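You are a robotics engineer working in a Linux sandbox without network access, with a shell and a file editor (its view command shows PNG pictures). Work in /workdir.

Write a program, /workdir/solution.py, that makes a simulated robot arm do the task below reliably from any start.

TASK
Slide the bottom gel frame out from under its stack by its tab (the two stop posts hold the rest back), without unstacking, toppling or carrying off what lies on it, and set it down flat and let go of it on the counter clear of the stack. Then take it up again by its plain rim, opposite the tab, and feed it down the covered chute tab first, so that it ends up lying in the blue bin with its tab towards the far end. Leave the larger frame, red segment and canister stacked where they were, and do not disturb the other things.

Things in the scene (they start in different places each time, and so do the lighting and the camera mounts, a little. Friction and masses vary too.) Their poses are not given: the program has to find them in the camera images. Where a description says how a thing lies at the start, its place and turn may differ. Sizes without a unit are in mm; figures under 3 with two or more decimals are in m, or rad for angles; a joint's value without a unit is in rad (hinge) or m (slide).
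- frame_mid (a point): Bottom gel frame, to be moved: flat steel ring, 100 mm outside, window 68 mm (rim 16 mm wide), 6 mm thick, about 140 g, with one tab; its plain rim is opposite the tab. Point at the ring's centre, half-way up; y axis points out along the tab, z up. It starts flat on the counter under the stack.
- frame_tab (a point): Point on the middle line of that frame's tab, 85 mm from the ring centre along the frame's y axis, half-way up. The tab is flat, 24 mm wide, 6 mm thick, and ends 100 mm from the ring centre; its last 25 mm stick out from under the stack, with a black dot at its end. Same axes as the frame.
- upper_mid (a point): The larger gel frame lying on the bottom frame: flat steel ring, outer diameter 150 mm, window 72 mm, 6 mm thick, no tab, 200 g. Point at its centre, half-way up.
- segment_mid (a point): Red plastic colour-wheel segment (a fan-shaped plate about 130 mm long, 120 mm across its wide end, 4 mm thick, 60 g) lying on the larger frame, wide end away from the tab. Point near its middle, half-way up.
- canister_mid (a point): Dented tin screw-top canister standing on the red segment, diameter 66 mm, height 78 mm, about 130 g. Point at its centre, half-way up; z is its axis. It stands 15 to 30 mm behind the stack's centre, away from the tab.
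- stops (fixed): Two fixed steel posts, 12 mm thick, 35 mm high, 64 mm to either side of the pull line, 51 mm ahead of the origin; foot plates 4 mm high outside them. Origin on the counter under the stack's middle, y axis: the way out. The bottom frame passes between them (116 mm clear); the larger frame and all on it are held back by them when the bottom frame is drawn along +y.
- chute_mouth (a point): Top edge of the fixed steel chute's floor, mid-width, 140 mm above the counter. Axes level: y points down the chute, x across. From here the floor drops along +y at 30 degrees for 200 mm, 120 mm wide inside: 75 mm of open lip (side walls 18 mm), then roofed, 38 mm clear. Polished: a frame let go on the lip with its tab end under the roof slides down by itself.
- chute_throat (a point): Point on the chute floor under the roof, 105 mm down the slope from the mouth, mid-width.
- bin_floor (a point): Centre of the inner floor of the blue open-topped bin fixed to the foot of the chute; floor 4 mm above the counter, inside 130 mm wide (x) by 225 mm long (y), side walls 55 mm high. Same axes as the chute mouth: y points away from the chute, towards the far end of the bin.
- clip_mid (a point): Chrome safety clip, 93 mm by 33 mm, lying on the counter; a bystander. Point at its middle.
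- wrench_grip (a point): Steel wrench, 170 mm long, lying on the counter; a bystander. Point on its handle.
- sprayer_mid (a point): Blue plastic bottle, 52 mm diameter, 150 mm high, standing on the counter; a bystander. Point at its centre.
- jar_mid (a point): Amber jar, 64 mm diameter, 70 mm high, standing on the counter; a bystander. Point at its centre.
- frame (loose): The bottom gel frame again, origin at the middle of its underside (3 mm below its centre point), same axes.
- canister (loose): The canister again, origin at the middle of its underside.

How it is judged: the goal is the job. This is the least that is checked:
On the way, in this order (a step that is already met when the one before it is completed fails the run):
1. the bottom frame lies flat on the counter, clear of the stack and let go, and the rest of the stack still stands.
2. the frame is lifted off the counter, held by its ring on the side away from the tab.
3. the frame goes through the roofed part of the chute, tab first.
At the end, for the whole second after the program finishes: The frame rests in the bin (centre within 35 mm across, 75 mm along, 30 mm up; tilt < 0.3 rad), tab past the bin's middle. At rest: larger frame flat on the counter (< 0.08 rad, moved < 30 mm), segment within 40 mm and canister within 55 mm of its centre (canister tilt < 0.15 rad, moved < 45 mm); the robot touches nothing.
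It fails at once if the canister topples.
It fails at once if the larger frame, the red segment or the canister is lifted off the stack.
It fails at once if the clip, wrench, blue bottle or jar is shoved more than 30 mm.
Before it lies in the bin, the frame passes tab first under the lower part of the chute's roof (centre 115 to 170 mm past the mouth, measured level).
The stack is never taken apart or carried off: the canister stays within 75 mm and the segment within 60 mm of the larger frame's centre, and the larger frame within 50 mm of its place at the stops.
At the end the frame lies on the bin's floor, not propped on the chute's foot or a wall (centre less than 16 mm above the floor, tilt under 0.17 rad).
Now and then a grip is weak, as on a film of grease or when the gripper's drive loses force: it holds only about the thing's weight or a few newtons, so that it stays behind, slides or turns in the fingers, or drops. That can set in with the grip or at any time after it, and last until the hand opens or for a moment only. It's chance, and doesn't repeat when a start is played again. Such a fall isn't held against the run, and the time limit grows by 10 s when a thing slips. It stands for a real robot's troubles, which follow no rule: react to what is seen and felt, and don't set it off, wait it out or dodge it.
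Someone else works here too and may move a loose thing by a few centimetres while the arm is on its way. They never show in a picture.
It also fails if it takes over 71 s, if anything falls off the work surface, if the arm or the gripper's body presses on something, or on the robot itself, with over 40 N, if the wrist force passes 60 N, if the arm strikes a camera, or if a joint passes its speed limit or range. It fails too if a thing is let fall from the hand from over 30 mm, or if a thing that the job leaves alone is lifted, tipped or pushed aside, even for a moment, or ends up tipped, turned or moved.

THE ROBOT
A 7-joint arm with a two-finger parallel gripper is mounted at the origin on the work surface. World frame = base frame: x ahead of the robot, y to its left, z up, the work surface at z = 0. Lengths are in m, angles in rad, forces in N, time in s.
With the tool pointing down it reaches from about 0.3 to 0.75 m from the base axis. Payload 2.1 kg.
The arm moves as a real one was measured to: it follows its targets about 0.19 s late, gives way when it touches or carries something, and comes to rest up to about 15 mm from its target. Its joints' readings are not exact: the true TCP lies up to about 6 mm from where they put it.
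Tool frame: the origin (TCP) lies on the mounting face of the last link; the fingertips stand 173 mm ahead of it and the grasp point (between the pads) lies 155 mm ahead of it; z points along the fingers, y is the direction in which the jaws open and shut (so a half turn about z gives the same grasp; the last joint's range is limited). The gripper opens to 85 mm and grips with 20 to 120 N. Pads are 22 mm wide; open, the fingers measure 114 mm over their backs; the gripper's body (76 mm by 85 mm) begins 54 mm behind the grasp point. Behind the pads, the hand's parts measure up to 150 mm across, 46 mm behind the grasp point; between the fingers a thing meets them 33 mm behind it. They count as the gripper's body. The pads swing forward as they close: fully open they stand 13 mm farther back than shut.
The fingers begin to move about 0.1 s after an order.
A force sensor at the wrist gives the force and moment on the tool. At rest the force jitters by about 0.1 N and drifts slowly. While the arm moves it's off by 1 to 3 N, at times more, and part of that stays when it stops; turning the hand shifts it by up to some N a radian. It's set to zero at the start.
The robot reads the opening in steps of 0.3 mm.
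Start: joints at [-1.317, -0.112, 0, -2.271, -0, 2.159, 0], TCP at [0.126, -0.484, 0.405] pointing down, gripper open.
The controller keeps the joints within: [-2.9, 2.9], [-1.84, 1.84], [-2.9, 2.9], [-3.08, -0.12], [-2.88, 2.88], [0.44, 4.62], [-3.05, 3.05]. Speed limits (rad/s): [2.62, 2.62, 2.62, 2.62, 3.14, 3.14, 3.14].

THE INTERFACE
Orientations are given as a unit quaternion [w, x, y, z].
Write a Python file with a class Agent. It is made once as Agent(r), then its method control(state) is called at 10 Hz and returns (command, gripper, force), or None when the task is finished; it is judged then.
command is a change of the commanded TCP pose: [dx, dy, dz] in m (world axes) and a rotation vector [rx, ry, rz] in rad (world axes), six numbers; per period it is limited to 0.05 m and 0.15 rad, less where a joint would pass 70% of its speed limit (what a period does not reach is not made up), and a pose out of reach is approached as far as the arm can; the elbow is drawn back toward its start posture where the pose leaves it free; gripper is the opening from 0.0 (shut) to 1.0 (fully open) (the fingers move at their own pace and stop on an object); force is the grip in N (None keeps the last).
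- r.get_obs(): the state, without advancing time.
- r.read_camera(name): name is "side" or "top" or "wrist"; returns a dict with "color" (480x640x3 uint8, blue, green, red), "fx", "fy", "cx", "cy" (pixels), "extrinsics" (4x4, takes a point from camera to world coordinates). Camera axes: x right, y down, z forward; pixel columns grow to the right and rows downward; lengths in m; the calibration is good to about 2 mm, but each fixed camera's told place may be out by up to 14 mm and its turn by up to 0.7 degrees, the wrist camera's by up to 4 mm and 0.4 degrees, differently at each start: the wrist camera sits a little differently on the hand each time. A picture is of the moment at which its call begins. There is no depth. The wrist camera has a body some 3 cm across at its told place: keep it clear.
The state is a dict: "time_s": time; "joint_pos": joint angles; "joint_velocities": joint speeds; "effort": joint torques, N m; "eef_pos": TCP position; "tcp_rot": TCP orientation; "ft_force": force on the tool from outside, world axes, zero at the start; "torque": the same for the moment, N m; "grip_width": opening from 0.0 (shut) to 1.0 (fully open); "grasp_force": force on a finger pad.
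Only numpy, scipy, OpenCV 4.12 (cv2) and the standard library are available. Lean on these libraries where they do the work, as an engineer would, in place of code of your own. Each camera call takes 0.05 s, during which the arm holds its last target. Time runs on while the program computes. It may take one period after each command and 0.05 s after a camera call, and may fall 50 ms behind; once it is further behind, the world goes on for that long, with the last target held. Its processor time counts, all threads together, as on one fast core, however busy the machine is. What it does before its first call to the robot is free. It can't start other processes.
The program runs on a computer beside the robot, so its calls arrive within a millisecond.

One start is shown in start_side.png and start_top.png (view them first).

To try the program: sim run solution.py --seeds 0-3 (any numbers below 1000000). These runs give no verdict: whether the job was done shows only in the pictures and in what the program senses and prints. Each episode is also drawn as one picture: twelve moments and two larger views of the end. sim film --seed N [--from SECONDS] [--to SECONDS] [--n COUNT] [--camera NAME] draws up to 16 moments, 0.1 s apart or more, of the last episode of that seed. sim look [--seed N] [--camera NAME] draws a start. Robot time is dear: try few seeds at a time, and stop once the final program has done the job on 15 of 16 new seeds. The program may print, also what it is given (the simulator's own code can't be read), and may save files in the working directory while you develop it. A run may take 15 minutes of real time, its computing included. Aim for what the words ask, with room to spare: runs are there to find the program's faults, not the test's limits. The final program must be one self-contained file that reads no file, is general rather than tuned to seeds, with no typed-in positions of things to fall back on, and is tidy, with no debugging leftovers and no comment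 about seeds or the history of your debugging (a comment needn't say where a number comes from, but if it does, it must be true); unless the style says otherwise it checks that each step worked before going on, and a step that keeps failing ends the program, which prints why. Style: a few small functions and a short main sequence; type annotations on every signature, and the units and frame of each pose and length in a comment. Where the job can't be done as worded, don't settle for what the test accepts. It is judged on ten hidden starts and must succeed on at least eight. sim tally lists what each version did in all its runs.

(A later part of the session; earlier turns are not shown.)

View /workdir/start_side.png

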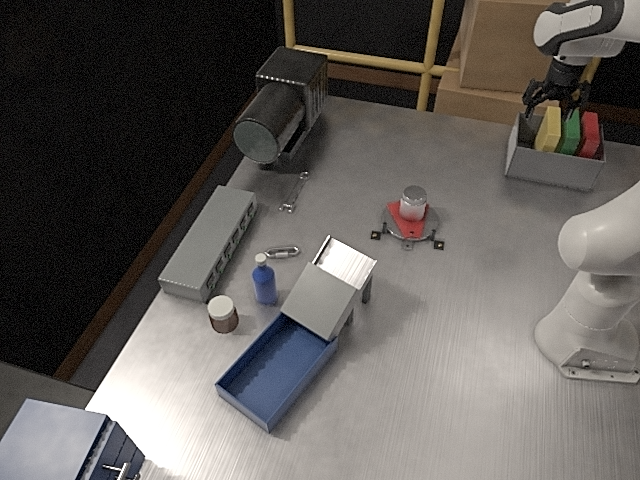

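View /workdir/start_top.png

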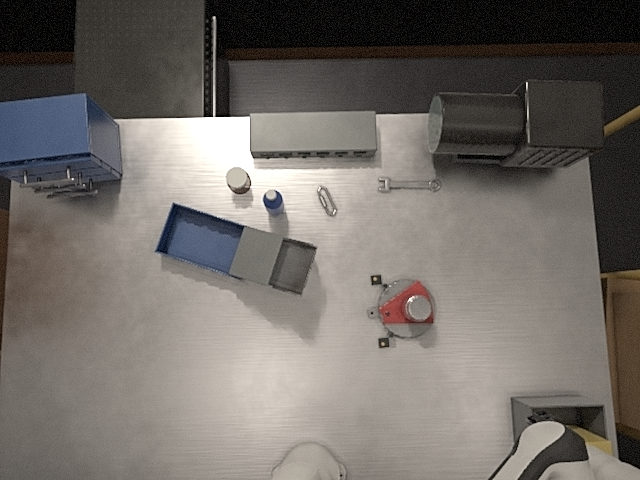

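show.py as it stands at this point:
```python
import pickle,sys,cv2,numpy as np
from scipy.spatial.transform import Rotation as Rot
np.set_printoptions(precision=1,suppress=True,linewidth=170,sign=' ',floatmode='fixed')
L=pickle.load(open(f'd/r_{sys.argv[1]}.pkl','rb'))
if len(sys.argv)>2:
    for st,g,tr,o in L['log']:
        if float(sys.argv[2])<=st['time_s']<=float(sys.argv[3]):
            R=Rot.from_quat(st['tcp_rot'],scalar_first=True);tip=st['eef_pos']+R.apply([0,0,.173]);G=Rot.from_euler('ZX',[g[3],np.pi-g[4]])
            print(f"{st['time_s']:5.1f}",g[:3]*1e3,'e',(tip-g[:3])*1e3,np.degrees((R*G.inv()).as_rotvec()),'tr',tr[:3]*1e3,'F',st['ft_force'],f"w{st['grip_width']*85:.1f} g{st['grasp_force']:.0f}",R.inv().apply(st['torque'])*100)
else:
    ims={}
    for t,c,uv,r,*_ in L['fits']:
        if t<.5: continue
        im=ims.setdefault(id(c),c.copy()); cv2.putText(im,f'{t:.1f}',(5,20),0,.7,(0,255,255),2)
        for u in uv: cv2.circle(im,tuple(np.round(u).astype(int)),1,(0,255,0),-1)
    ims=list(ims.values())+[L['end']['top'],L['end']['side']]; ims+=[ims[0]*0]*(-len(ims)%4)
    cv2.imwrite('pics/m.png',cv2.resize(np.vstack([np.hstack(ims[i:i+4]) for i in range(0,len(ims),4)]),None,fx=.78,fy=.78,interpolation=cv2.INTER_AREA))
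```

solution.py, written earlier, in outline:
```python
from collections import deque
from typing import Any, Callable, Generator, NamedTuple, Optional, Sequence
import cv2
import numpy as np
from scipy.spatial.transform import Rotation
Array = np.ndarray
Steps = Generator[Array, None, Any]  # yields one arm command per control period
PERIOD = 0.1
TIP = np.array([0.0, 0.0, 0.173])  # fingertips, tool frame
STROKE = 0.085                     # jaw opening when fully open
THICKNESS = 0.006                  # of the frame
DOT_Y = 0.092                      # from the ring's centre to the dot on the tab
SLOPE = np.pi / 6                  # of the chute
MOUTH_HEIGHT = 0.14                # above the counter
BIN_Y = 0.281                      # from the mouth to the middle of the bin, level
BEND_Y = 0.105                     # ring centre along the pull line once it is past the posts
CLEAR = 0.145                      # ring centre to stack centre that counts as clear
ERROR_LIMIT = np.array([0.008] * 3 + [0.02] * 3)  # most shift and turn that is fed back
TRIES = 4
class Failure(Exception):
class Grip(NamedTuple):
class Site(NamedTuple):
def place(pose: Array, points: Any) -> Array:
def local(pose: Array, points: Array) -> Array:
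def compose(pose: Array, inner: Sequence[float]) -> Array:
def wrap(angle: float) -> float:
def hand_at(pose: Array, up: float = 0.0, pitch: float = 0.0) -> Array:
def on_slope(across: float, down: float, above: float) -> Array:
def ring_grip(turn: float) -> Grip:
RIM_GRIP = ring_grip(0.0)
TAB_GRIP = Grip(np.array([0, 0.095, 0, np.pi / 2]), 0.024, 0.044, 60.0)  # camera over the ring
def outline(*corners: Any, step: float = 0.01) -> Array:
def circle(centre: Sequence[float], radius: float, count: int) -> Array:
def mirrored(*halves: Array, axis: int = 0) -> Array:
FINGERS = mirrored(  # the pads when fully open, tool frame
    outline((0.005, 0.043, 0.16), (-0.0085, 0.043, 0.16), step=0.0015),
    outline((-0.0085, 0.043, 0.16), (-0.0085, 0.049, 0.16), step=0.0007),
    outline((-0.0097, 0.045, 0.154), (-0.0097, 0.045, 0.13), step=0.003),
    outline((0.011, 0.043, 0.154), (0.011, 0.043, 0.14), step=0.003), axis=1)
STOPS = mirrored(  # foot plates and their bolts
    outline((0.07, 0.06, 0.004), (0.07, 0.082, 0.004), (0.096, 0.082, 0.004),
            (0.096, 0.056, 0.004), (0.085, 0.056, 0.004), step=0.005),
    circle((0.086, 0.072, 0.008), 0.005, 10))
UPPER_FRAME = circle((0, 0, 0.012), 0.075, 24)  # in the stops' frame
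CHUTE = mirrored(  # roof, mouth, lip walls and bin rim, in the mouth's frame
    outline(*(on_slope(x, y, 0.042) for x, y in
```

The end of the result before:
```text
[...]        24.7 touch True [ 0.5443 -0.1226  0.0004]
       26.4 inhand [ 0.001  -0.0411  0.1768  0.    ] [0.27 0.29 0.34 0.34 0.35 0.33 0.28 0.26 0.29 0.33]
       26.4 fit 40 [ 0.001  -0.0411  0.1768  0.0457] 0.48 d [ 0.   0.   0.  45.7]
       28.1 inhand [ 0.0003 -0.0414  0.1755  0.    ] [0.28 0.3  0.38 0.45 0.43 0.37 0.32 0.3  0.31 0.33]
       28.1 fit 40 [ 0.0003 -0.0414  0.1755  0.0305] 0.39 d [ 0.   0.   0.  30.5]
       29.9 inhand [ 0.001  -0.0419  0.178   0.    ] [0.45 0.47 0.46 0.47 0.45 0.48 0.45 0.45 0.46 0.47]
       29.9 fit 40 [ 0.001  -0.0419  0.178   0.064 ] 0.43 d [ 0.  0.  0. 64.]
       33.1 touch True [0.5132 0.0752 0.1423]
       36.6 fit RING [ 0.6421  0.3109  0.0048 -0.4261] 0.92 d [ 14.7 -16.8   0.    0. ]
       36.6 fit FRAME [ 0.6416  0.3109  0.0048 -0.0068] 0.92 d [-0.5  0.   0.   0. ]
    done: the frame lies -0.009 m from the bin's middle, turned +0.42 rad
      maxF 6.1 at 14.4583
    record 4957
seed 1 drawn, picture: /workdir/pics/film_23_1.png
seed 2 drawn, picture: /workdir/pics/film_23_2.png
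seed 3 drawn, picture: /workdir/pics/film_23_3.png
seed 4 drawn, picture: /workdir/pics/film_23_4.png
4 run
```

```bash
cd /workdir; python3 show.py 5989; python3 show.py 4957 29.9 34.5 | cut -c1-150;  python3 show.py 4660 10.5 12 | cut -c1-150; sim film --seed 4 --from 32.9 --to 34.5 --n 16 --camera side
```

View /workdir/pics/m.png

View /workdir/pics/film_23_4.png

```text
 30.0 [ 488.2   21.2  223.7] e [ 0.8  0.2 -3.3] [-0.1  0.1 -0.3] tr [ 3.9 -0.3  4.9] F [ 0.4 -0.4 -1.0] w12.6 g60 [82.9 -0.3 -1.2]
 30.1 [ 487.9   20.7  220.6] e [ 1.7 -0.9  0.4] [-0.8  0.4 -0.5] tr [ 3.7 -0.3  5.7] F [ 0.3 -0.0 -1.3] w12.6 g60 [ 84.6   3.6   0.0]
 30.2 [ 487.3   19.8  215.6] e [ 2.6 -1.8  5.6] [-1.9  0.8 -0.7] tr [ 3.5 -0.0  6.4] F [ 0.8  0.1 -1.6] w12.6 g60 [83.5 -1.1 -0.3]
 30.3 [ 486.6   18.7  208.8] e [ 3.5 -2.3 12.3] [-3.4  1.4 -0.9] tr [ 3.1  0.6  6.8] F [-0.0  0.1 -1.2] w12.6 g60 [75.3 -2.8 -1.4]
 30.4 [ 485.6   17.4  200.6] e [ 6.3 -1.2 17.4] [-4.6  1.7 -0.9] tr [ 2.7  1.4  6.5] F [ 0.6  0.4 -1.6] w12.6 g60 [75.1  0.4 -1.5]
 30.5 [ 486.2   19.1  192.7] e [ 7.1 -1.4 17.4] [-4.3  1.5 -0.7] tr [ 1.7  2.1  5.9] F [ 0.9  0.5 -0.3] w12.6 g60 [77.1  0.6 -0.9]
 30.6 [ 489.8   27.1  187.1] e [ 3.0 -8.3 12.9] [-2.7  0.9 -0.6] tr [ 0.3  2.3  5.5] F [ 1.2 -0.8 -0.6] w12.6 g60 [71.1  1.2 -1.0]
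 30.7 [ 493.6   35.3  181.2] e [ -2.7 -15.2   9.9] [-1.7  0.6 -0.6] tr [-1.0  2.2  5.5] F [ 0.3 -1.0 -1.7] w12.6 g60 [64.7  4.4 -1.1]
 30.8 [ 497.3   43.6  175.3] e [ -7.9 -18.6  10.5] [-1.1  0.5 -0.2] tr [-1.8  2.4  5.9] F [ 0.2 -1.4 -0.4] w12.6 g60 [61.2 -0.5 -0.3]
 30.9 [ 500.9   51.5  169.7] e [-11.1 -18.2  13.7] [-0.6  0.2  0.4] tr [-1.6  2.9  6.1] F [-0.1 -0.6 -1.0] w12.6 g60 [60.3 -1.4 -1.1]
 31.0 [ 504.2   58.9  164.5] e [-13.1 -15.7  15.7] [-0.3 -0.1  0.9] tr [-0.9  3.4  5.6] F [-0.1  0.2 -2.0] w12.6 g60 [60.9 -3.6 -1.6]
 31.1 [ 507.2   65.3  159.9] e [-13.7 -12.8  15.5] [-0.2 -0.3  0.9] tr [ 0.4  3.5  4.6] F [ 0.1  0.6 -1.4] w12.6 g60 [62.9 -5.4 -0.7]
 31.2 [ 509.6   70.6  156.2] e [-12.6 -10.3  12.9] [-0.2 -0.2  0.7] tr [ 1.9  3.4  3.4] F [ 0.3 -0.2 -0.6] w12.6 g60 [64.1 -4.2 -2.1]
 31.3 [ 511.3   74.5  153.4] e [-10.1  -8.6   8.6] [-0.2 -0.0  0.5] tr [ 3.4  3.1  2.4] F [ 0.2 -0.8 -0.4] w12.6 g60 [65.1 -3.2 -1.4]
 31.4 [ 512.4   76.9  151.7] e [-6.9 -7.0  3.8] [-0.2  0.2  0.3] tr [ 4.6  3.0  2.0] F [ 0.3 -0.2 -1.8] w12.6 g60 [66.8  0.2 -0.0]
 31.5 [ 512.8   77.7  151.1] e [-3.4 -4.9 -0.2] [-0.2  0.3  0.1] tr [ 5.3  3.1  2.2] F [-0.0  0.2 -1.3] w12.6 g60 [66.6  2.5 -1.1]
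 31.6 [ 512.8   77.7  151.1] e [-0.6 -2.7 -2.2] [-0.1  0.3  0.1] tr [ 5.7  3.4  2.7] F [ 0.4  0.0 -1.9] w12.6 g60 [66.2  1.8 -1.0]
 31.7 [ 512.8   77.7  151.1] e [ 1.1 -1.0 -1.8] [-0.1  0.2  0.1] tr [ 5.7  3.6  3.3] F [ 0.1  0.3 -1.1] w12.6 g60 [65.1  1.0 -1.4]
 31.8 [ 512.6   77.3  150.0] e [ 2.3  0.7  0.3] [-0.0  0.0  0.1] tr [ 5.5  3.8  3.7] F [ 0.3  0.2 -1.5] w12.6 g60 [64.6  0.6 -1.7]
 31.9 [ 512.4   76.8  148.9] e [ 2.7  1.6  1.6] [-0.0 -0.0  0.1] tr [ 5.1  3.8  3.9] F [ 0.2 -0.0 -1.8] w12.6 g60 [62.8 -1.8 -0.7]
 32.0 [ 512.2   76.4  147.8] e [ 2.8  1.9  2.6] [-0.1 -0.0  0.0] tr [ 4.6  3.6  4.0] F [ 0.5 -0.2 -1.5] w12.6 g60 [62.7 -2.9 -1.3]
 32.1 [ 512.0   76.0  146.7] e [ 3.0  1.6  3.7] [-0.1 -0.0 -0.1] tr [ 4.1  3.4  3.9] F [ 0.2 -0.3 -1.5] w12.6 g60 [62.4 -0.8 -1.3]
 32.2 [ 511.8   75.6  145.6] e [ 2.9  1.1  4.5] [-0.2  0.0 -0.2] tr [ 3.6  3.2  3.6] F [ 0.4 -0.1 -1.3] w12.6 g60 [60.2  0.0 -0.5]
 32.3 [ 511.6   75.1  144.5] e [ 2.7  0.9  4.5] [-0.2  0.0 -0.3] tr [ 3.1  3.2  3.1] F [ 0.7 -0.2 -1.6] w12.6 g60 [62.5 -0.0  0.2]
 32.4 [ 511.4   74.7  143.4] e [ 2.2  1.0  3.9] [-0.2 -0.0 -0.3] tr [ 2.6  3.2  2.6] F [ 0.7  0.0 -1.6] w12.6 g60 [62.3 -0.2 -0.5]
 32.5 [ 511.2   74.3  142.3] e [ 1.6  1.2  3.1] [-0.1 -0.0 -0.2] tr [ 2.3  3.1  2.3] F [-0.2 -0.1 -1.8] w12.6 g60 [63.7 -1.5  0.6]
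 32.6 [ 511.0   73.8  141.2] e [ 1.0  1.4  2.6] [-0.1 -0.0 -0.2] tr [ 2.0  3.1  2.1] F [-0.2 -0.3 -1.2] w12.6 g60 [63.5  0.1 -1.8]
 32.7 [ 510.8   73.4  140.1] e [ 1.2  1.7  2.9] [-0.1 -0.1 -0.2] tr [ 1.9  3.0  2.0] F [ 0.7  0.7  0.4] w12.6 g60 [61.8 -1.9 -0.4]
 32.8 [ 510.7   73.0  139.0] e [ 1.8  2.2  3.9] [-0.1 -0.2 -0.2] tr [ 1.7  2.8  1.8] F [ 0.4  0.6  0.2] w12.6 g60 [61.4 -3.8 -0.5]
 32.9 [ 510.5   72.6  137.9] e [ 2.2  2.6  4.8] [-0.1 -0.3 -0.2] tr [ 1.4  2.5  1.5] F [ 0.2  0.8  1.2] w12.6 g60 [57.4 -6.3 -0.1]
 33.0 [ 510.3   72.1  136.8] e [ 2.7  3.1  5.7] [-0.1 -0.3 -0.2] tr [ 1.1  2.2  1.0] F [ 0.3  1.1  2.6] w12.6 g60 [51.3 -8.5 -0.2]
 33.1 [ 510.1   71.7  135.7] e [ 3.2  3.5  6.6] [-0.1 -0.4 -0.2] tr [ 0.6  1.7  0.3] F [ 0.5  1.6  4.2] w12.6 g61 [ 45.0 -13.3  -0.3]
 33.2 [ 511.3   74.5  142.9] e [ 2.1  0.8 -0.7] [-0.1 -0.5 -0.2] tr [ 0.2  1.6  0.4] F [ 0.8  1.9  4.9] w12.6 g61 [41.3 -6.5  0.9]
 33.3 [ 511.3   74.5  142.9] e [ 1.4  0.7 -1.2] [-0.0 -0.4 -0.3] tr [-0.2  1.4  0.5] F [ 0.7  0.2 -0.0] w25.8 g0 [65.9 -2.8 -0.9]
 33.4 [ 511.3   74.5  142.9] e [ 1.0  1.0 -1.5] [ 0.1 -0.3 -0.4] tr [-0.5  1.3  0.8] F [ 0.6  0.3 -0.5] w30.0 g0 [69.2 -0.0 -0.9]
 33.5 [ 511.7   75.2  144.8] e [ 0.5  0.3 -3.4] [ 0.1 -0.3 -0.4] tr [-0.7  1.1  1.1] F [ 0.7  0.5 -0.5] w30.0 g0 [70.8  2.4 -0.4]
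 33.6 [ 512.7   77.4  150.3] e [-0.5 -1.7 -8.9] [ 0.1 -0.3 -0.3] tr [-0.8  0.9  1.4] F [ 0.6  0.3 -0.5] w30.0 g0 [ 71.5   3.1   0.1]
 33.7 [ 514.2   80.7  158.9] e [ -1.9  -4.5 -17.2] [ 0.1 -0.3 -0.2] tr [-1.0  0.7  1.8] F [ 0.8  0.0 -0.2] w30.0 g0 [64.9 -1.5 -0.5]
 33.8 [ 516.1   85.0  169.8] e [ -2.1  -6.5 -25.1] [ 0.3 -0.5 -0.0] tr [-1.1  0.6  2.6] F [ 0.2  0.5 -0.8] w30.0 g0 [56.3 -1.3 -0.4]
 33.9 [ 516.2   85.2  182.8] e [ -0.6  -4.1 -30.0] [ 0.3 -0.6  0.0] tr [-1.3  0.4  4.0] F [ 1.1  0.3 -1.3] w30.0 g0 [55.8 -2.3 -0.5]
 34.0 [ 516.2   85.1  195.8] e [  0.6  -1.7 -30.0] [ 0.1 -0.5  0.0] tr [-1.5  0.5  5.5] F [ 0.5 -1.4 -1.3] w30.0 g0 [56.3 -1.5 -0.8]
 34.1 [ 516.1   85.1  207.6] e [  1.0  -0.4 -25.7] [ 0.0 -0.4  0.0] tr [-1.7  0.6  6.5] F [ 1.2  1.0 -1.3] w30.0 g0 [54.5 -1.4 -0.6]
 34.2 [ 516.1   85.0  217.0] e [  1.0   0.2 -19.0] [-0.0 -0.5 -0.0] tr [-1.9  0.7  6.8] F [ 1.0 -0.2 -0.0] w30.0 g0 [51.7 -1.9 -1.2]
 34.3 [ 516.1   85.0  223.0] e [  0.6   0.3 -11.7] [ 0.1 -0.6 -0.0] tr [-2.1  0.6  6.4] F [ 0.5 -0.8  0.6] w30.0 g0 [49.9 -1.7 -1.3]
 34.4 [ 516.1   85.0  225.0] e [-0.1  0.1 -5.0] [ 0.2 -0.6  0.0] tr [-2.2  0.6  5.7] F [-0.7 -1.0  0.1] w30.0 g0 [50.0 -2.5 -0.8]
 10.6 [ 387.5 -176.7   -1.0] e [-0.2  0.0  2.1] [ 0.0  0.0 -0.1] tr [ 4.0 -2.7 -2.4] F [-0.3 -0.2 -0.4] w44.0 g0 [ 7.4 -6.7 -0.5]
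 10.7 [ 387.5 -176.7   -2.2] e [ 0.0 -0.0  2.5] [ 0.0  0.0 -0.1] tr [ 4.0 -2.7 -2.3] F [-0.4 -0.3 -0.4] w44.0 g0 [ 7.8 -6.2  0.1]
 10.8 [ 387.5 -176.7   -3.4] e [ 0.1  0.0  2.9] [ 0.0  0.0 -0.1] tr [ 4.0 -2.7 -2.4] F [-0.4 -0.2 -0.5] w44.0 g0 [ 8.3 -7.3 -0.7]
 10.9 [ 387.5 -176.7   -4.6] e [ 0.2  0.0  3.9] [ 0.0 -0.0 -0.0] tr [ 4.0 -2.7 -2.5] F [-3.4  0.7  5.2] w44.0 g2 [84.7 24.5 -2.6]
 11.0 [ 387.5 -176.7    0.5] e [ 0.2  0.0 -1.2] [ 0.0 -0.0 -0.0] tr [ 3.9 -2.7 -2.5] F [-3.2  1.0  6.3] w44.0 g3 [71.8 33.8 -3.9]
 11.1 [ 387.5 -176.7    1.8] e [ 0.2  0.0 -2.5] [ 0.0 -0.0 -0.0] tr [ 3.9 -2.7 -2.5] F [-3.2  1.0  5.4] w44.0 g3 [73.8 30.7 -3.4]
 11.2 [ 387.5 -176.7    1.8] e [ 0.2  0.0 -2.5] [ 0.0 -0.0 -0.0] tr [ 3.9 -2.7 -2.4] F [-3.1  1.0  4.9] w44.0 g3 [72.3 30.1 -3.5]
 11.3 [ 387.5 -176.7    1.8] e [ 3.6 -0.2 -1.1] [-0.1 -0.4  0.1] tr [ 3.8 -2.7 -2.1] F [-5.3  1.1 12.2] w30.9 g7 [181.9  27.1  -2.2]
 11.4 [ 387.5 -176.7    1.8] e [ 3.8 -0.9  0.2] [-0.1 -0.5  0.0] tr [ 3.1 -2.7 -2.0] F [-0.2  0.7 -1.1] w21.3 g59 [ 11.2  17.3   0.3]
 11.5 [ 387.5 -176.7    1.8] e [ 3.4 -0.9 -0.2] [-0.1 -0.5  0.0] tr [ 2.4 -2.5 -2.0] F [-0.0  0.5  2.6] w21.3 g61 [ 1.7 13.5 -2.7]
 11.6 [ 387.5 -176.7    1.8] e [ 3.4 -1.0 -0.2] [-0.1 -0.5  0.0] tr [ 1.7 -2.3 -2.0] F [-0.2  0.4  2.1] w21.3 g61 [ 3.6  9.7 -2.5]
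 11.7 [ 387.5 -176.7    1.8] e [ 3.4 -0.9 -0.2] [-0.1 -0.5  0.0] tr [ 1.0 -2.1 -1.9] F [-0.1  0.3  2.1] w21.3 g61 [ 2.3 11.0 -3.1]
 11.8 [ 387.5 -176.7    1.8] e [ 3.4 -1.0 -0.2] [-0.1 -0.5  0.0] tr [ 0.3 -1.9 -1.9] F [-0.0  0.4  2.1] w21.3 g61 [ 1.3  9.7 -3.2]
 11.9 [ 387.5 -176.4    1.8] e [ 3.5 -1.2 -0.2] [-0.1 -0.5 -0.1] tr [-0.4 -1.7 -1.9] F [-0.0  0.4  2.2] w21.3 g61 [ 2.4 10.9 -3.3]
 12.0 [ 387.3 -175.5    1.8] e [ 3.6 -2.2 -0.2] [-0.1 -0.5 -0.2] tr [-1.1 -1.6 -1.8] F [ 0.2  0.1  2.4] w21.3 g61 [-4.8  1.0 -3.2]
picture: /workdir/pics/part_0_4.png
```

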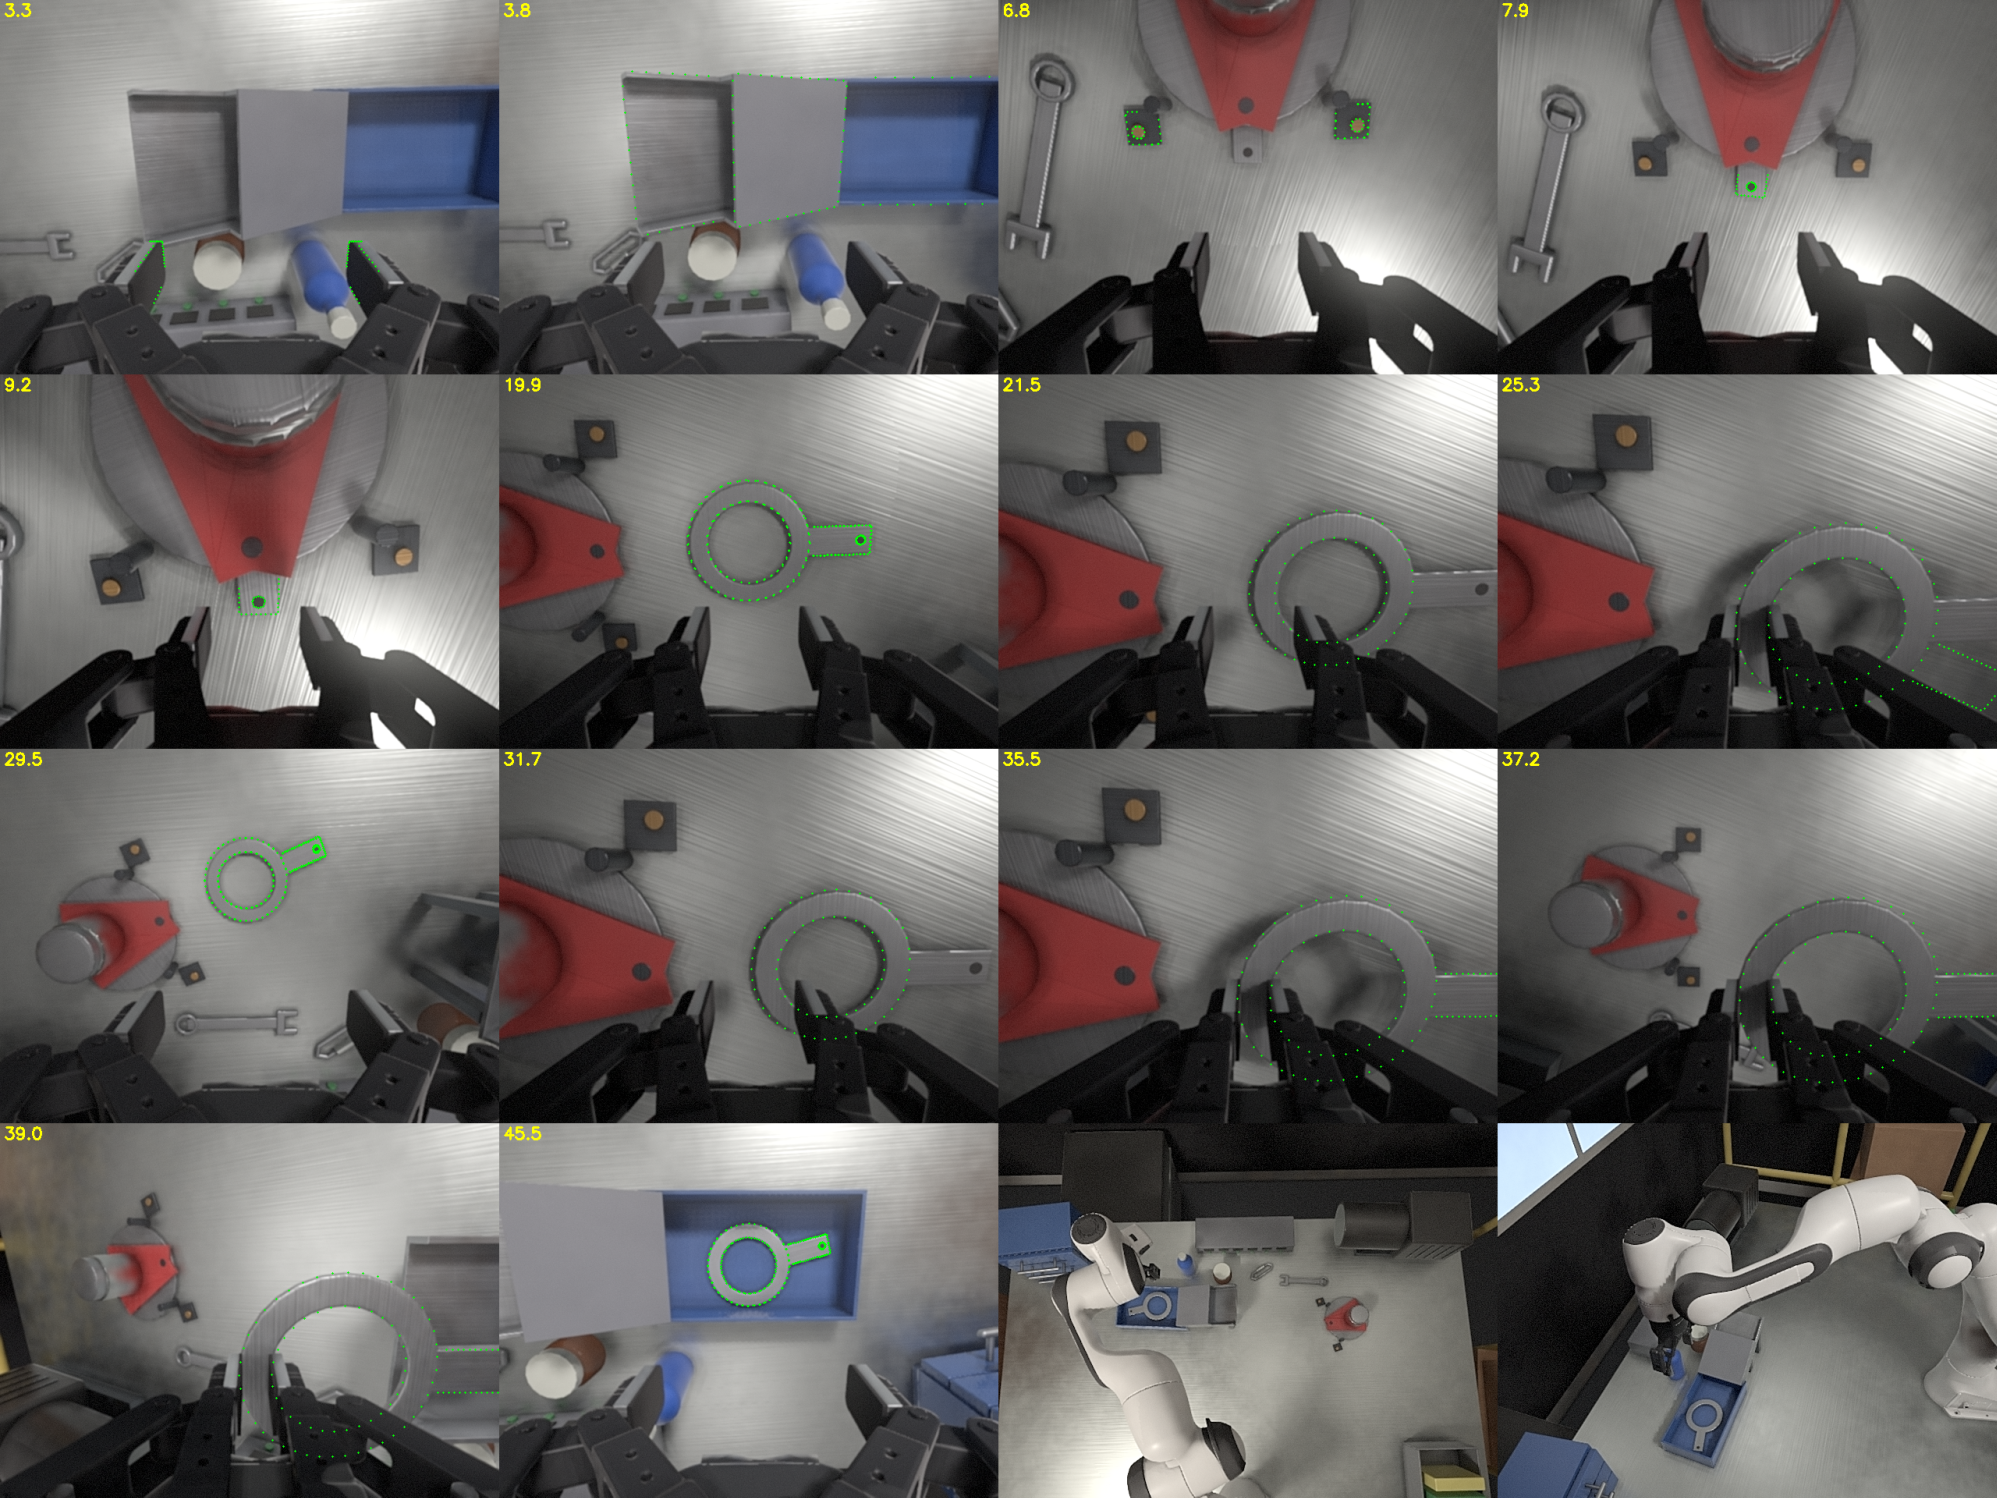

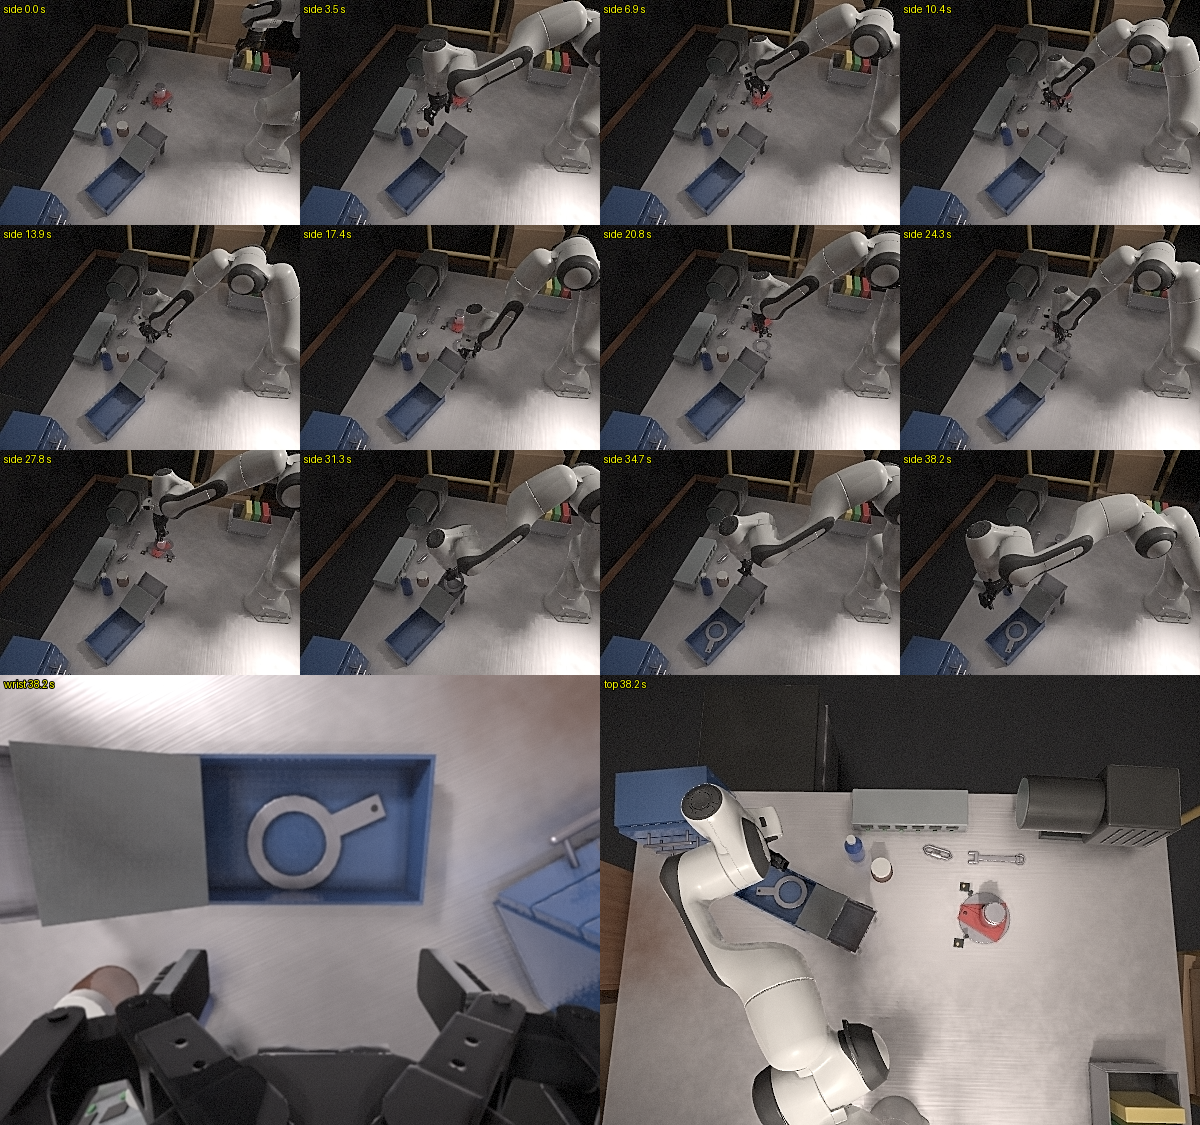

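View /workdir/pics/part_0_4.png

```bash
cd /workdir; cat > t2.py <<'E'
import pickle,glob,time
from solution import *
np.set_printoptions(precision=2,suppress=True,linewidth=190)
def mk(c,k):
    T=np.eye(4);T[:3,:3]=k[2];T[:3,3]=k[3];return View(dict(color=c,fx=k[0][0],fy=k[0][1],cx=k[1][0],cy=k[1][1]),T)
R2=np.concatenate([circle((0,0,THICKNESS),.05,88),circle((0,0,THICKNESS),.034,64)])
R2=R2[(R2[:,0,0]<0.004)&(R2[:,0,1]>-.02)]
ims=[]
for f in sorted(glob.glob('d/r_*')):
    L=pickle.load(open(f,'rb'))
    for t,c,uv,r,*rest in L['fits']:
        if rest and rest[2]==40:
            v=mk(c,rest[0]);fits=[]
            for droop in np.arange(-0.04,0.45,0.04):
                tilt=Rotation.from_euler('x',np.pi-droop);ce=np.r_[TIP+tilt.apply(-RIM_GRIP.pose[:3]),0]
                M=R2@tilt.as_matrix().T
                sh=np.stack(np.meshgrid(np.arange(-.004,.0041,.0005),[-.001,0,.001],[0]),-1).reshape(-1,3)
                s=v.agreement(cv2.GaussianBlur(v.edges,(0,0),1.5),M,ce,sh);fits.append((s.max(),ce+np.r_[sh[s.argmax()],0],M))
            s,p,M=max(fits,key=lambda x:x[0]);print(f,round(t,1),np.array([x[0] for x in fits]),p*1e3)
            im=c.copy()
            for u in v.pixels(place(p,M[:,0])): cv2.circle(im,tuple(np.round(u).astype(int)),1,(0,255,0),-1)
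            ims.append(im[160:400,280:])
ims+=[ims[0]*0]*(-len(ims)%4)
cv2.imwrite('pics/m.png',cv2.resize(np.vstack([np.hstack(ims[i:i+4]) for i in range(0,len(ims),4)]),None,fx=1.35,fy=1.35))
E
python3 t2.py
```

View /workdir/pics/m.png

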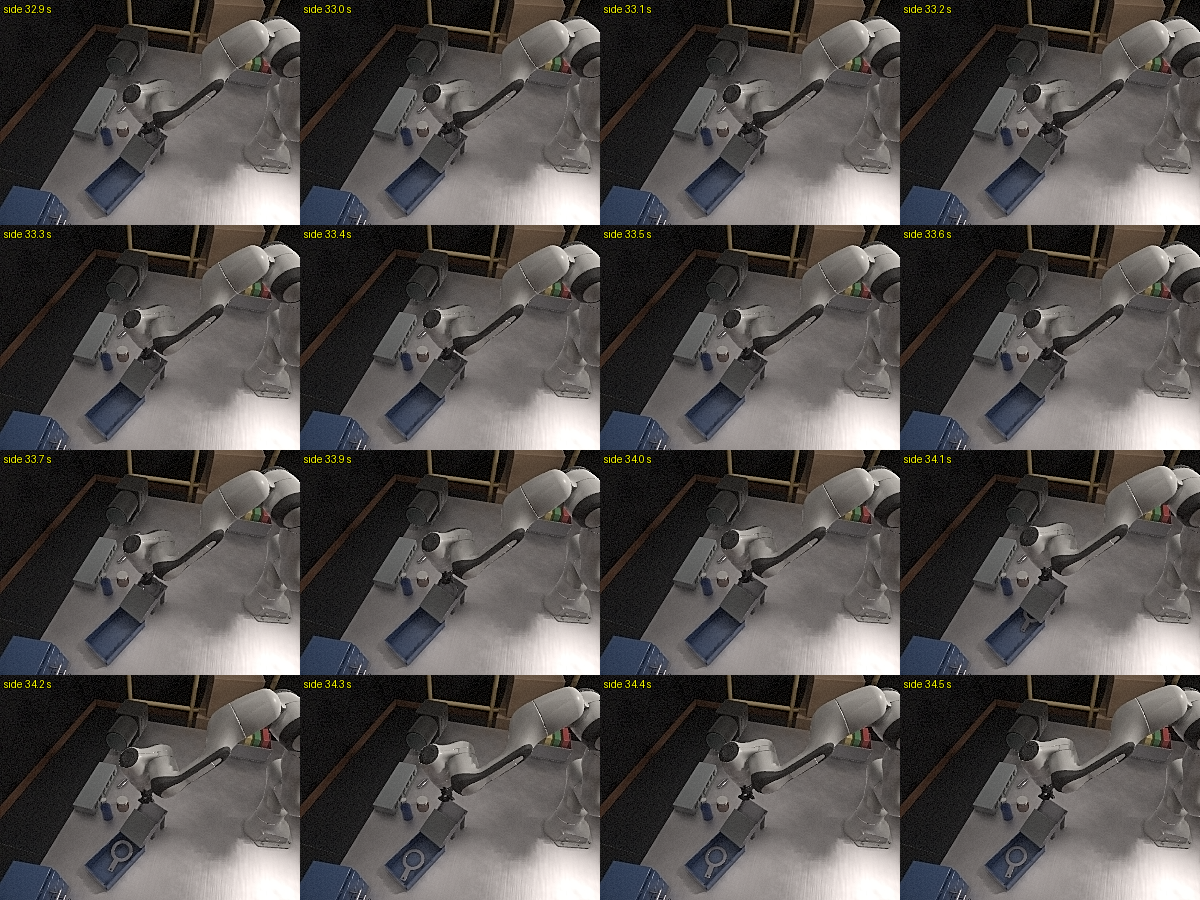

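```text
d/r_4660.pkl 24.9 [0.38 0.41 0.49 0.62 0.59 0.51 0.43 0.38 0.39 0.37 0.36 0.29 0.26] [  0.5  -40.87 176.36   0.  ]
d/r_4660.pkl 26.6 [0.41 0.5  0.64 0.74 0.69 0.6  0.51 0.47 0.45 0.43 0.42 0.36 0.33] [  0.5  -40.87 176.36   0.  ]
d/r_4660.pkl 28.2 [0.35 0.43 0.59 0.69 0.68 0.55 0.47 0.51 0.51 0.46 0.41 0.34 0.39] [  1.   -41.87 176.36   0.  ]
d/r_4920.pkl 25.8 [0.43 0.43 0.53 0.61 0.61 0.48 0.43 0.44 0.42 0.34 0.29 0.19 0.17] [  1.   -42.7  178.03   0.  ]
d/r_4920.pkl 27.6 [0.48 0.53 0.64 0.69 0.7  0.58 0.5  0.47 0.45 0.39 0.35 0.27 0.22] [  1.   -42.7  178.03   0.  ]
d/r_4920.pkl 29.4 [0.4  0.46 0.61 0.65 0.65 0.57 0.56 0.53 0.47 0.46 0.4  0.37 0.31] [  0.5  -41.87 176.36   0.  ]
d/r_4957.pkl 26.4 [0.27 0.29 0.3  0.36 0.35 0.31 0.3  0.32 0.34 0.32 0.33 0.34 0.35] [  1.   -40.87 176.36   0.  ]
d/r_4957.pkl 28.1 [0.29 0.35 0.49 0.47 0.44 0.37 0.34 0.32 0.31 0.31 0.31 0.25 0.23] [  0.5  -40.97 174.68   0.  ]
d/r_4957.pkl 29.9 [0.51 0.58 0.63 0.61 0.62 0.57 0.56 0.58 0.53 0.44 0.42 0.41 0.41] [  0.5  -40.97 174.68   0.  ]
d/r_5989.pkl 25.3 [0.36 0.45 0.49 0.52 0.49 0.45 0.4  0.35 0.33 0.33 0.32 0.31 0.27] [  0.   -41.87 176.36   0.  ]
d/r_5989.pkl 35.5 [0.35 0.42 0.46 0.5  0.48 0.42 0.37 0.33 0.33 0.33 0.32 0.29 0.27] [  0.   -42.87 176.36   0.  ]
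d/r_5989.pkl 37.2 [0.38 0.47 0.53 0.55 0.52 0.46 0.42 0.4  0.37 0.37 0.36 0.32 0.29] [  0.5  -40.87 176.36   0.  ]
d/r_5989.pkl 39.0 [0.37 0.43 0.55 0.52 0.46 0.49 0.49 0.47 0.4  0.38 0.34 0.35 0.32] [  0.5  -40.97 174.68   0.  ]
```

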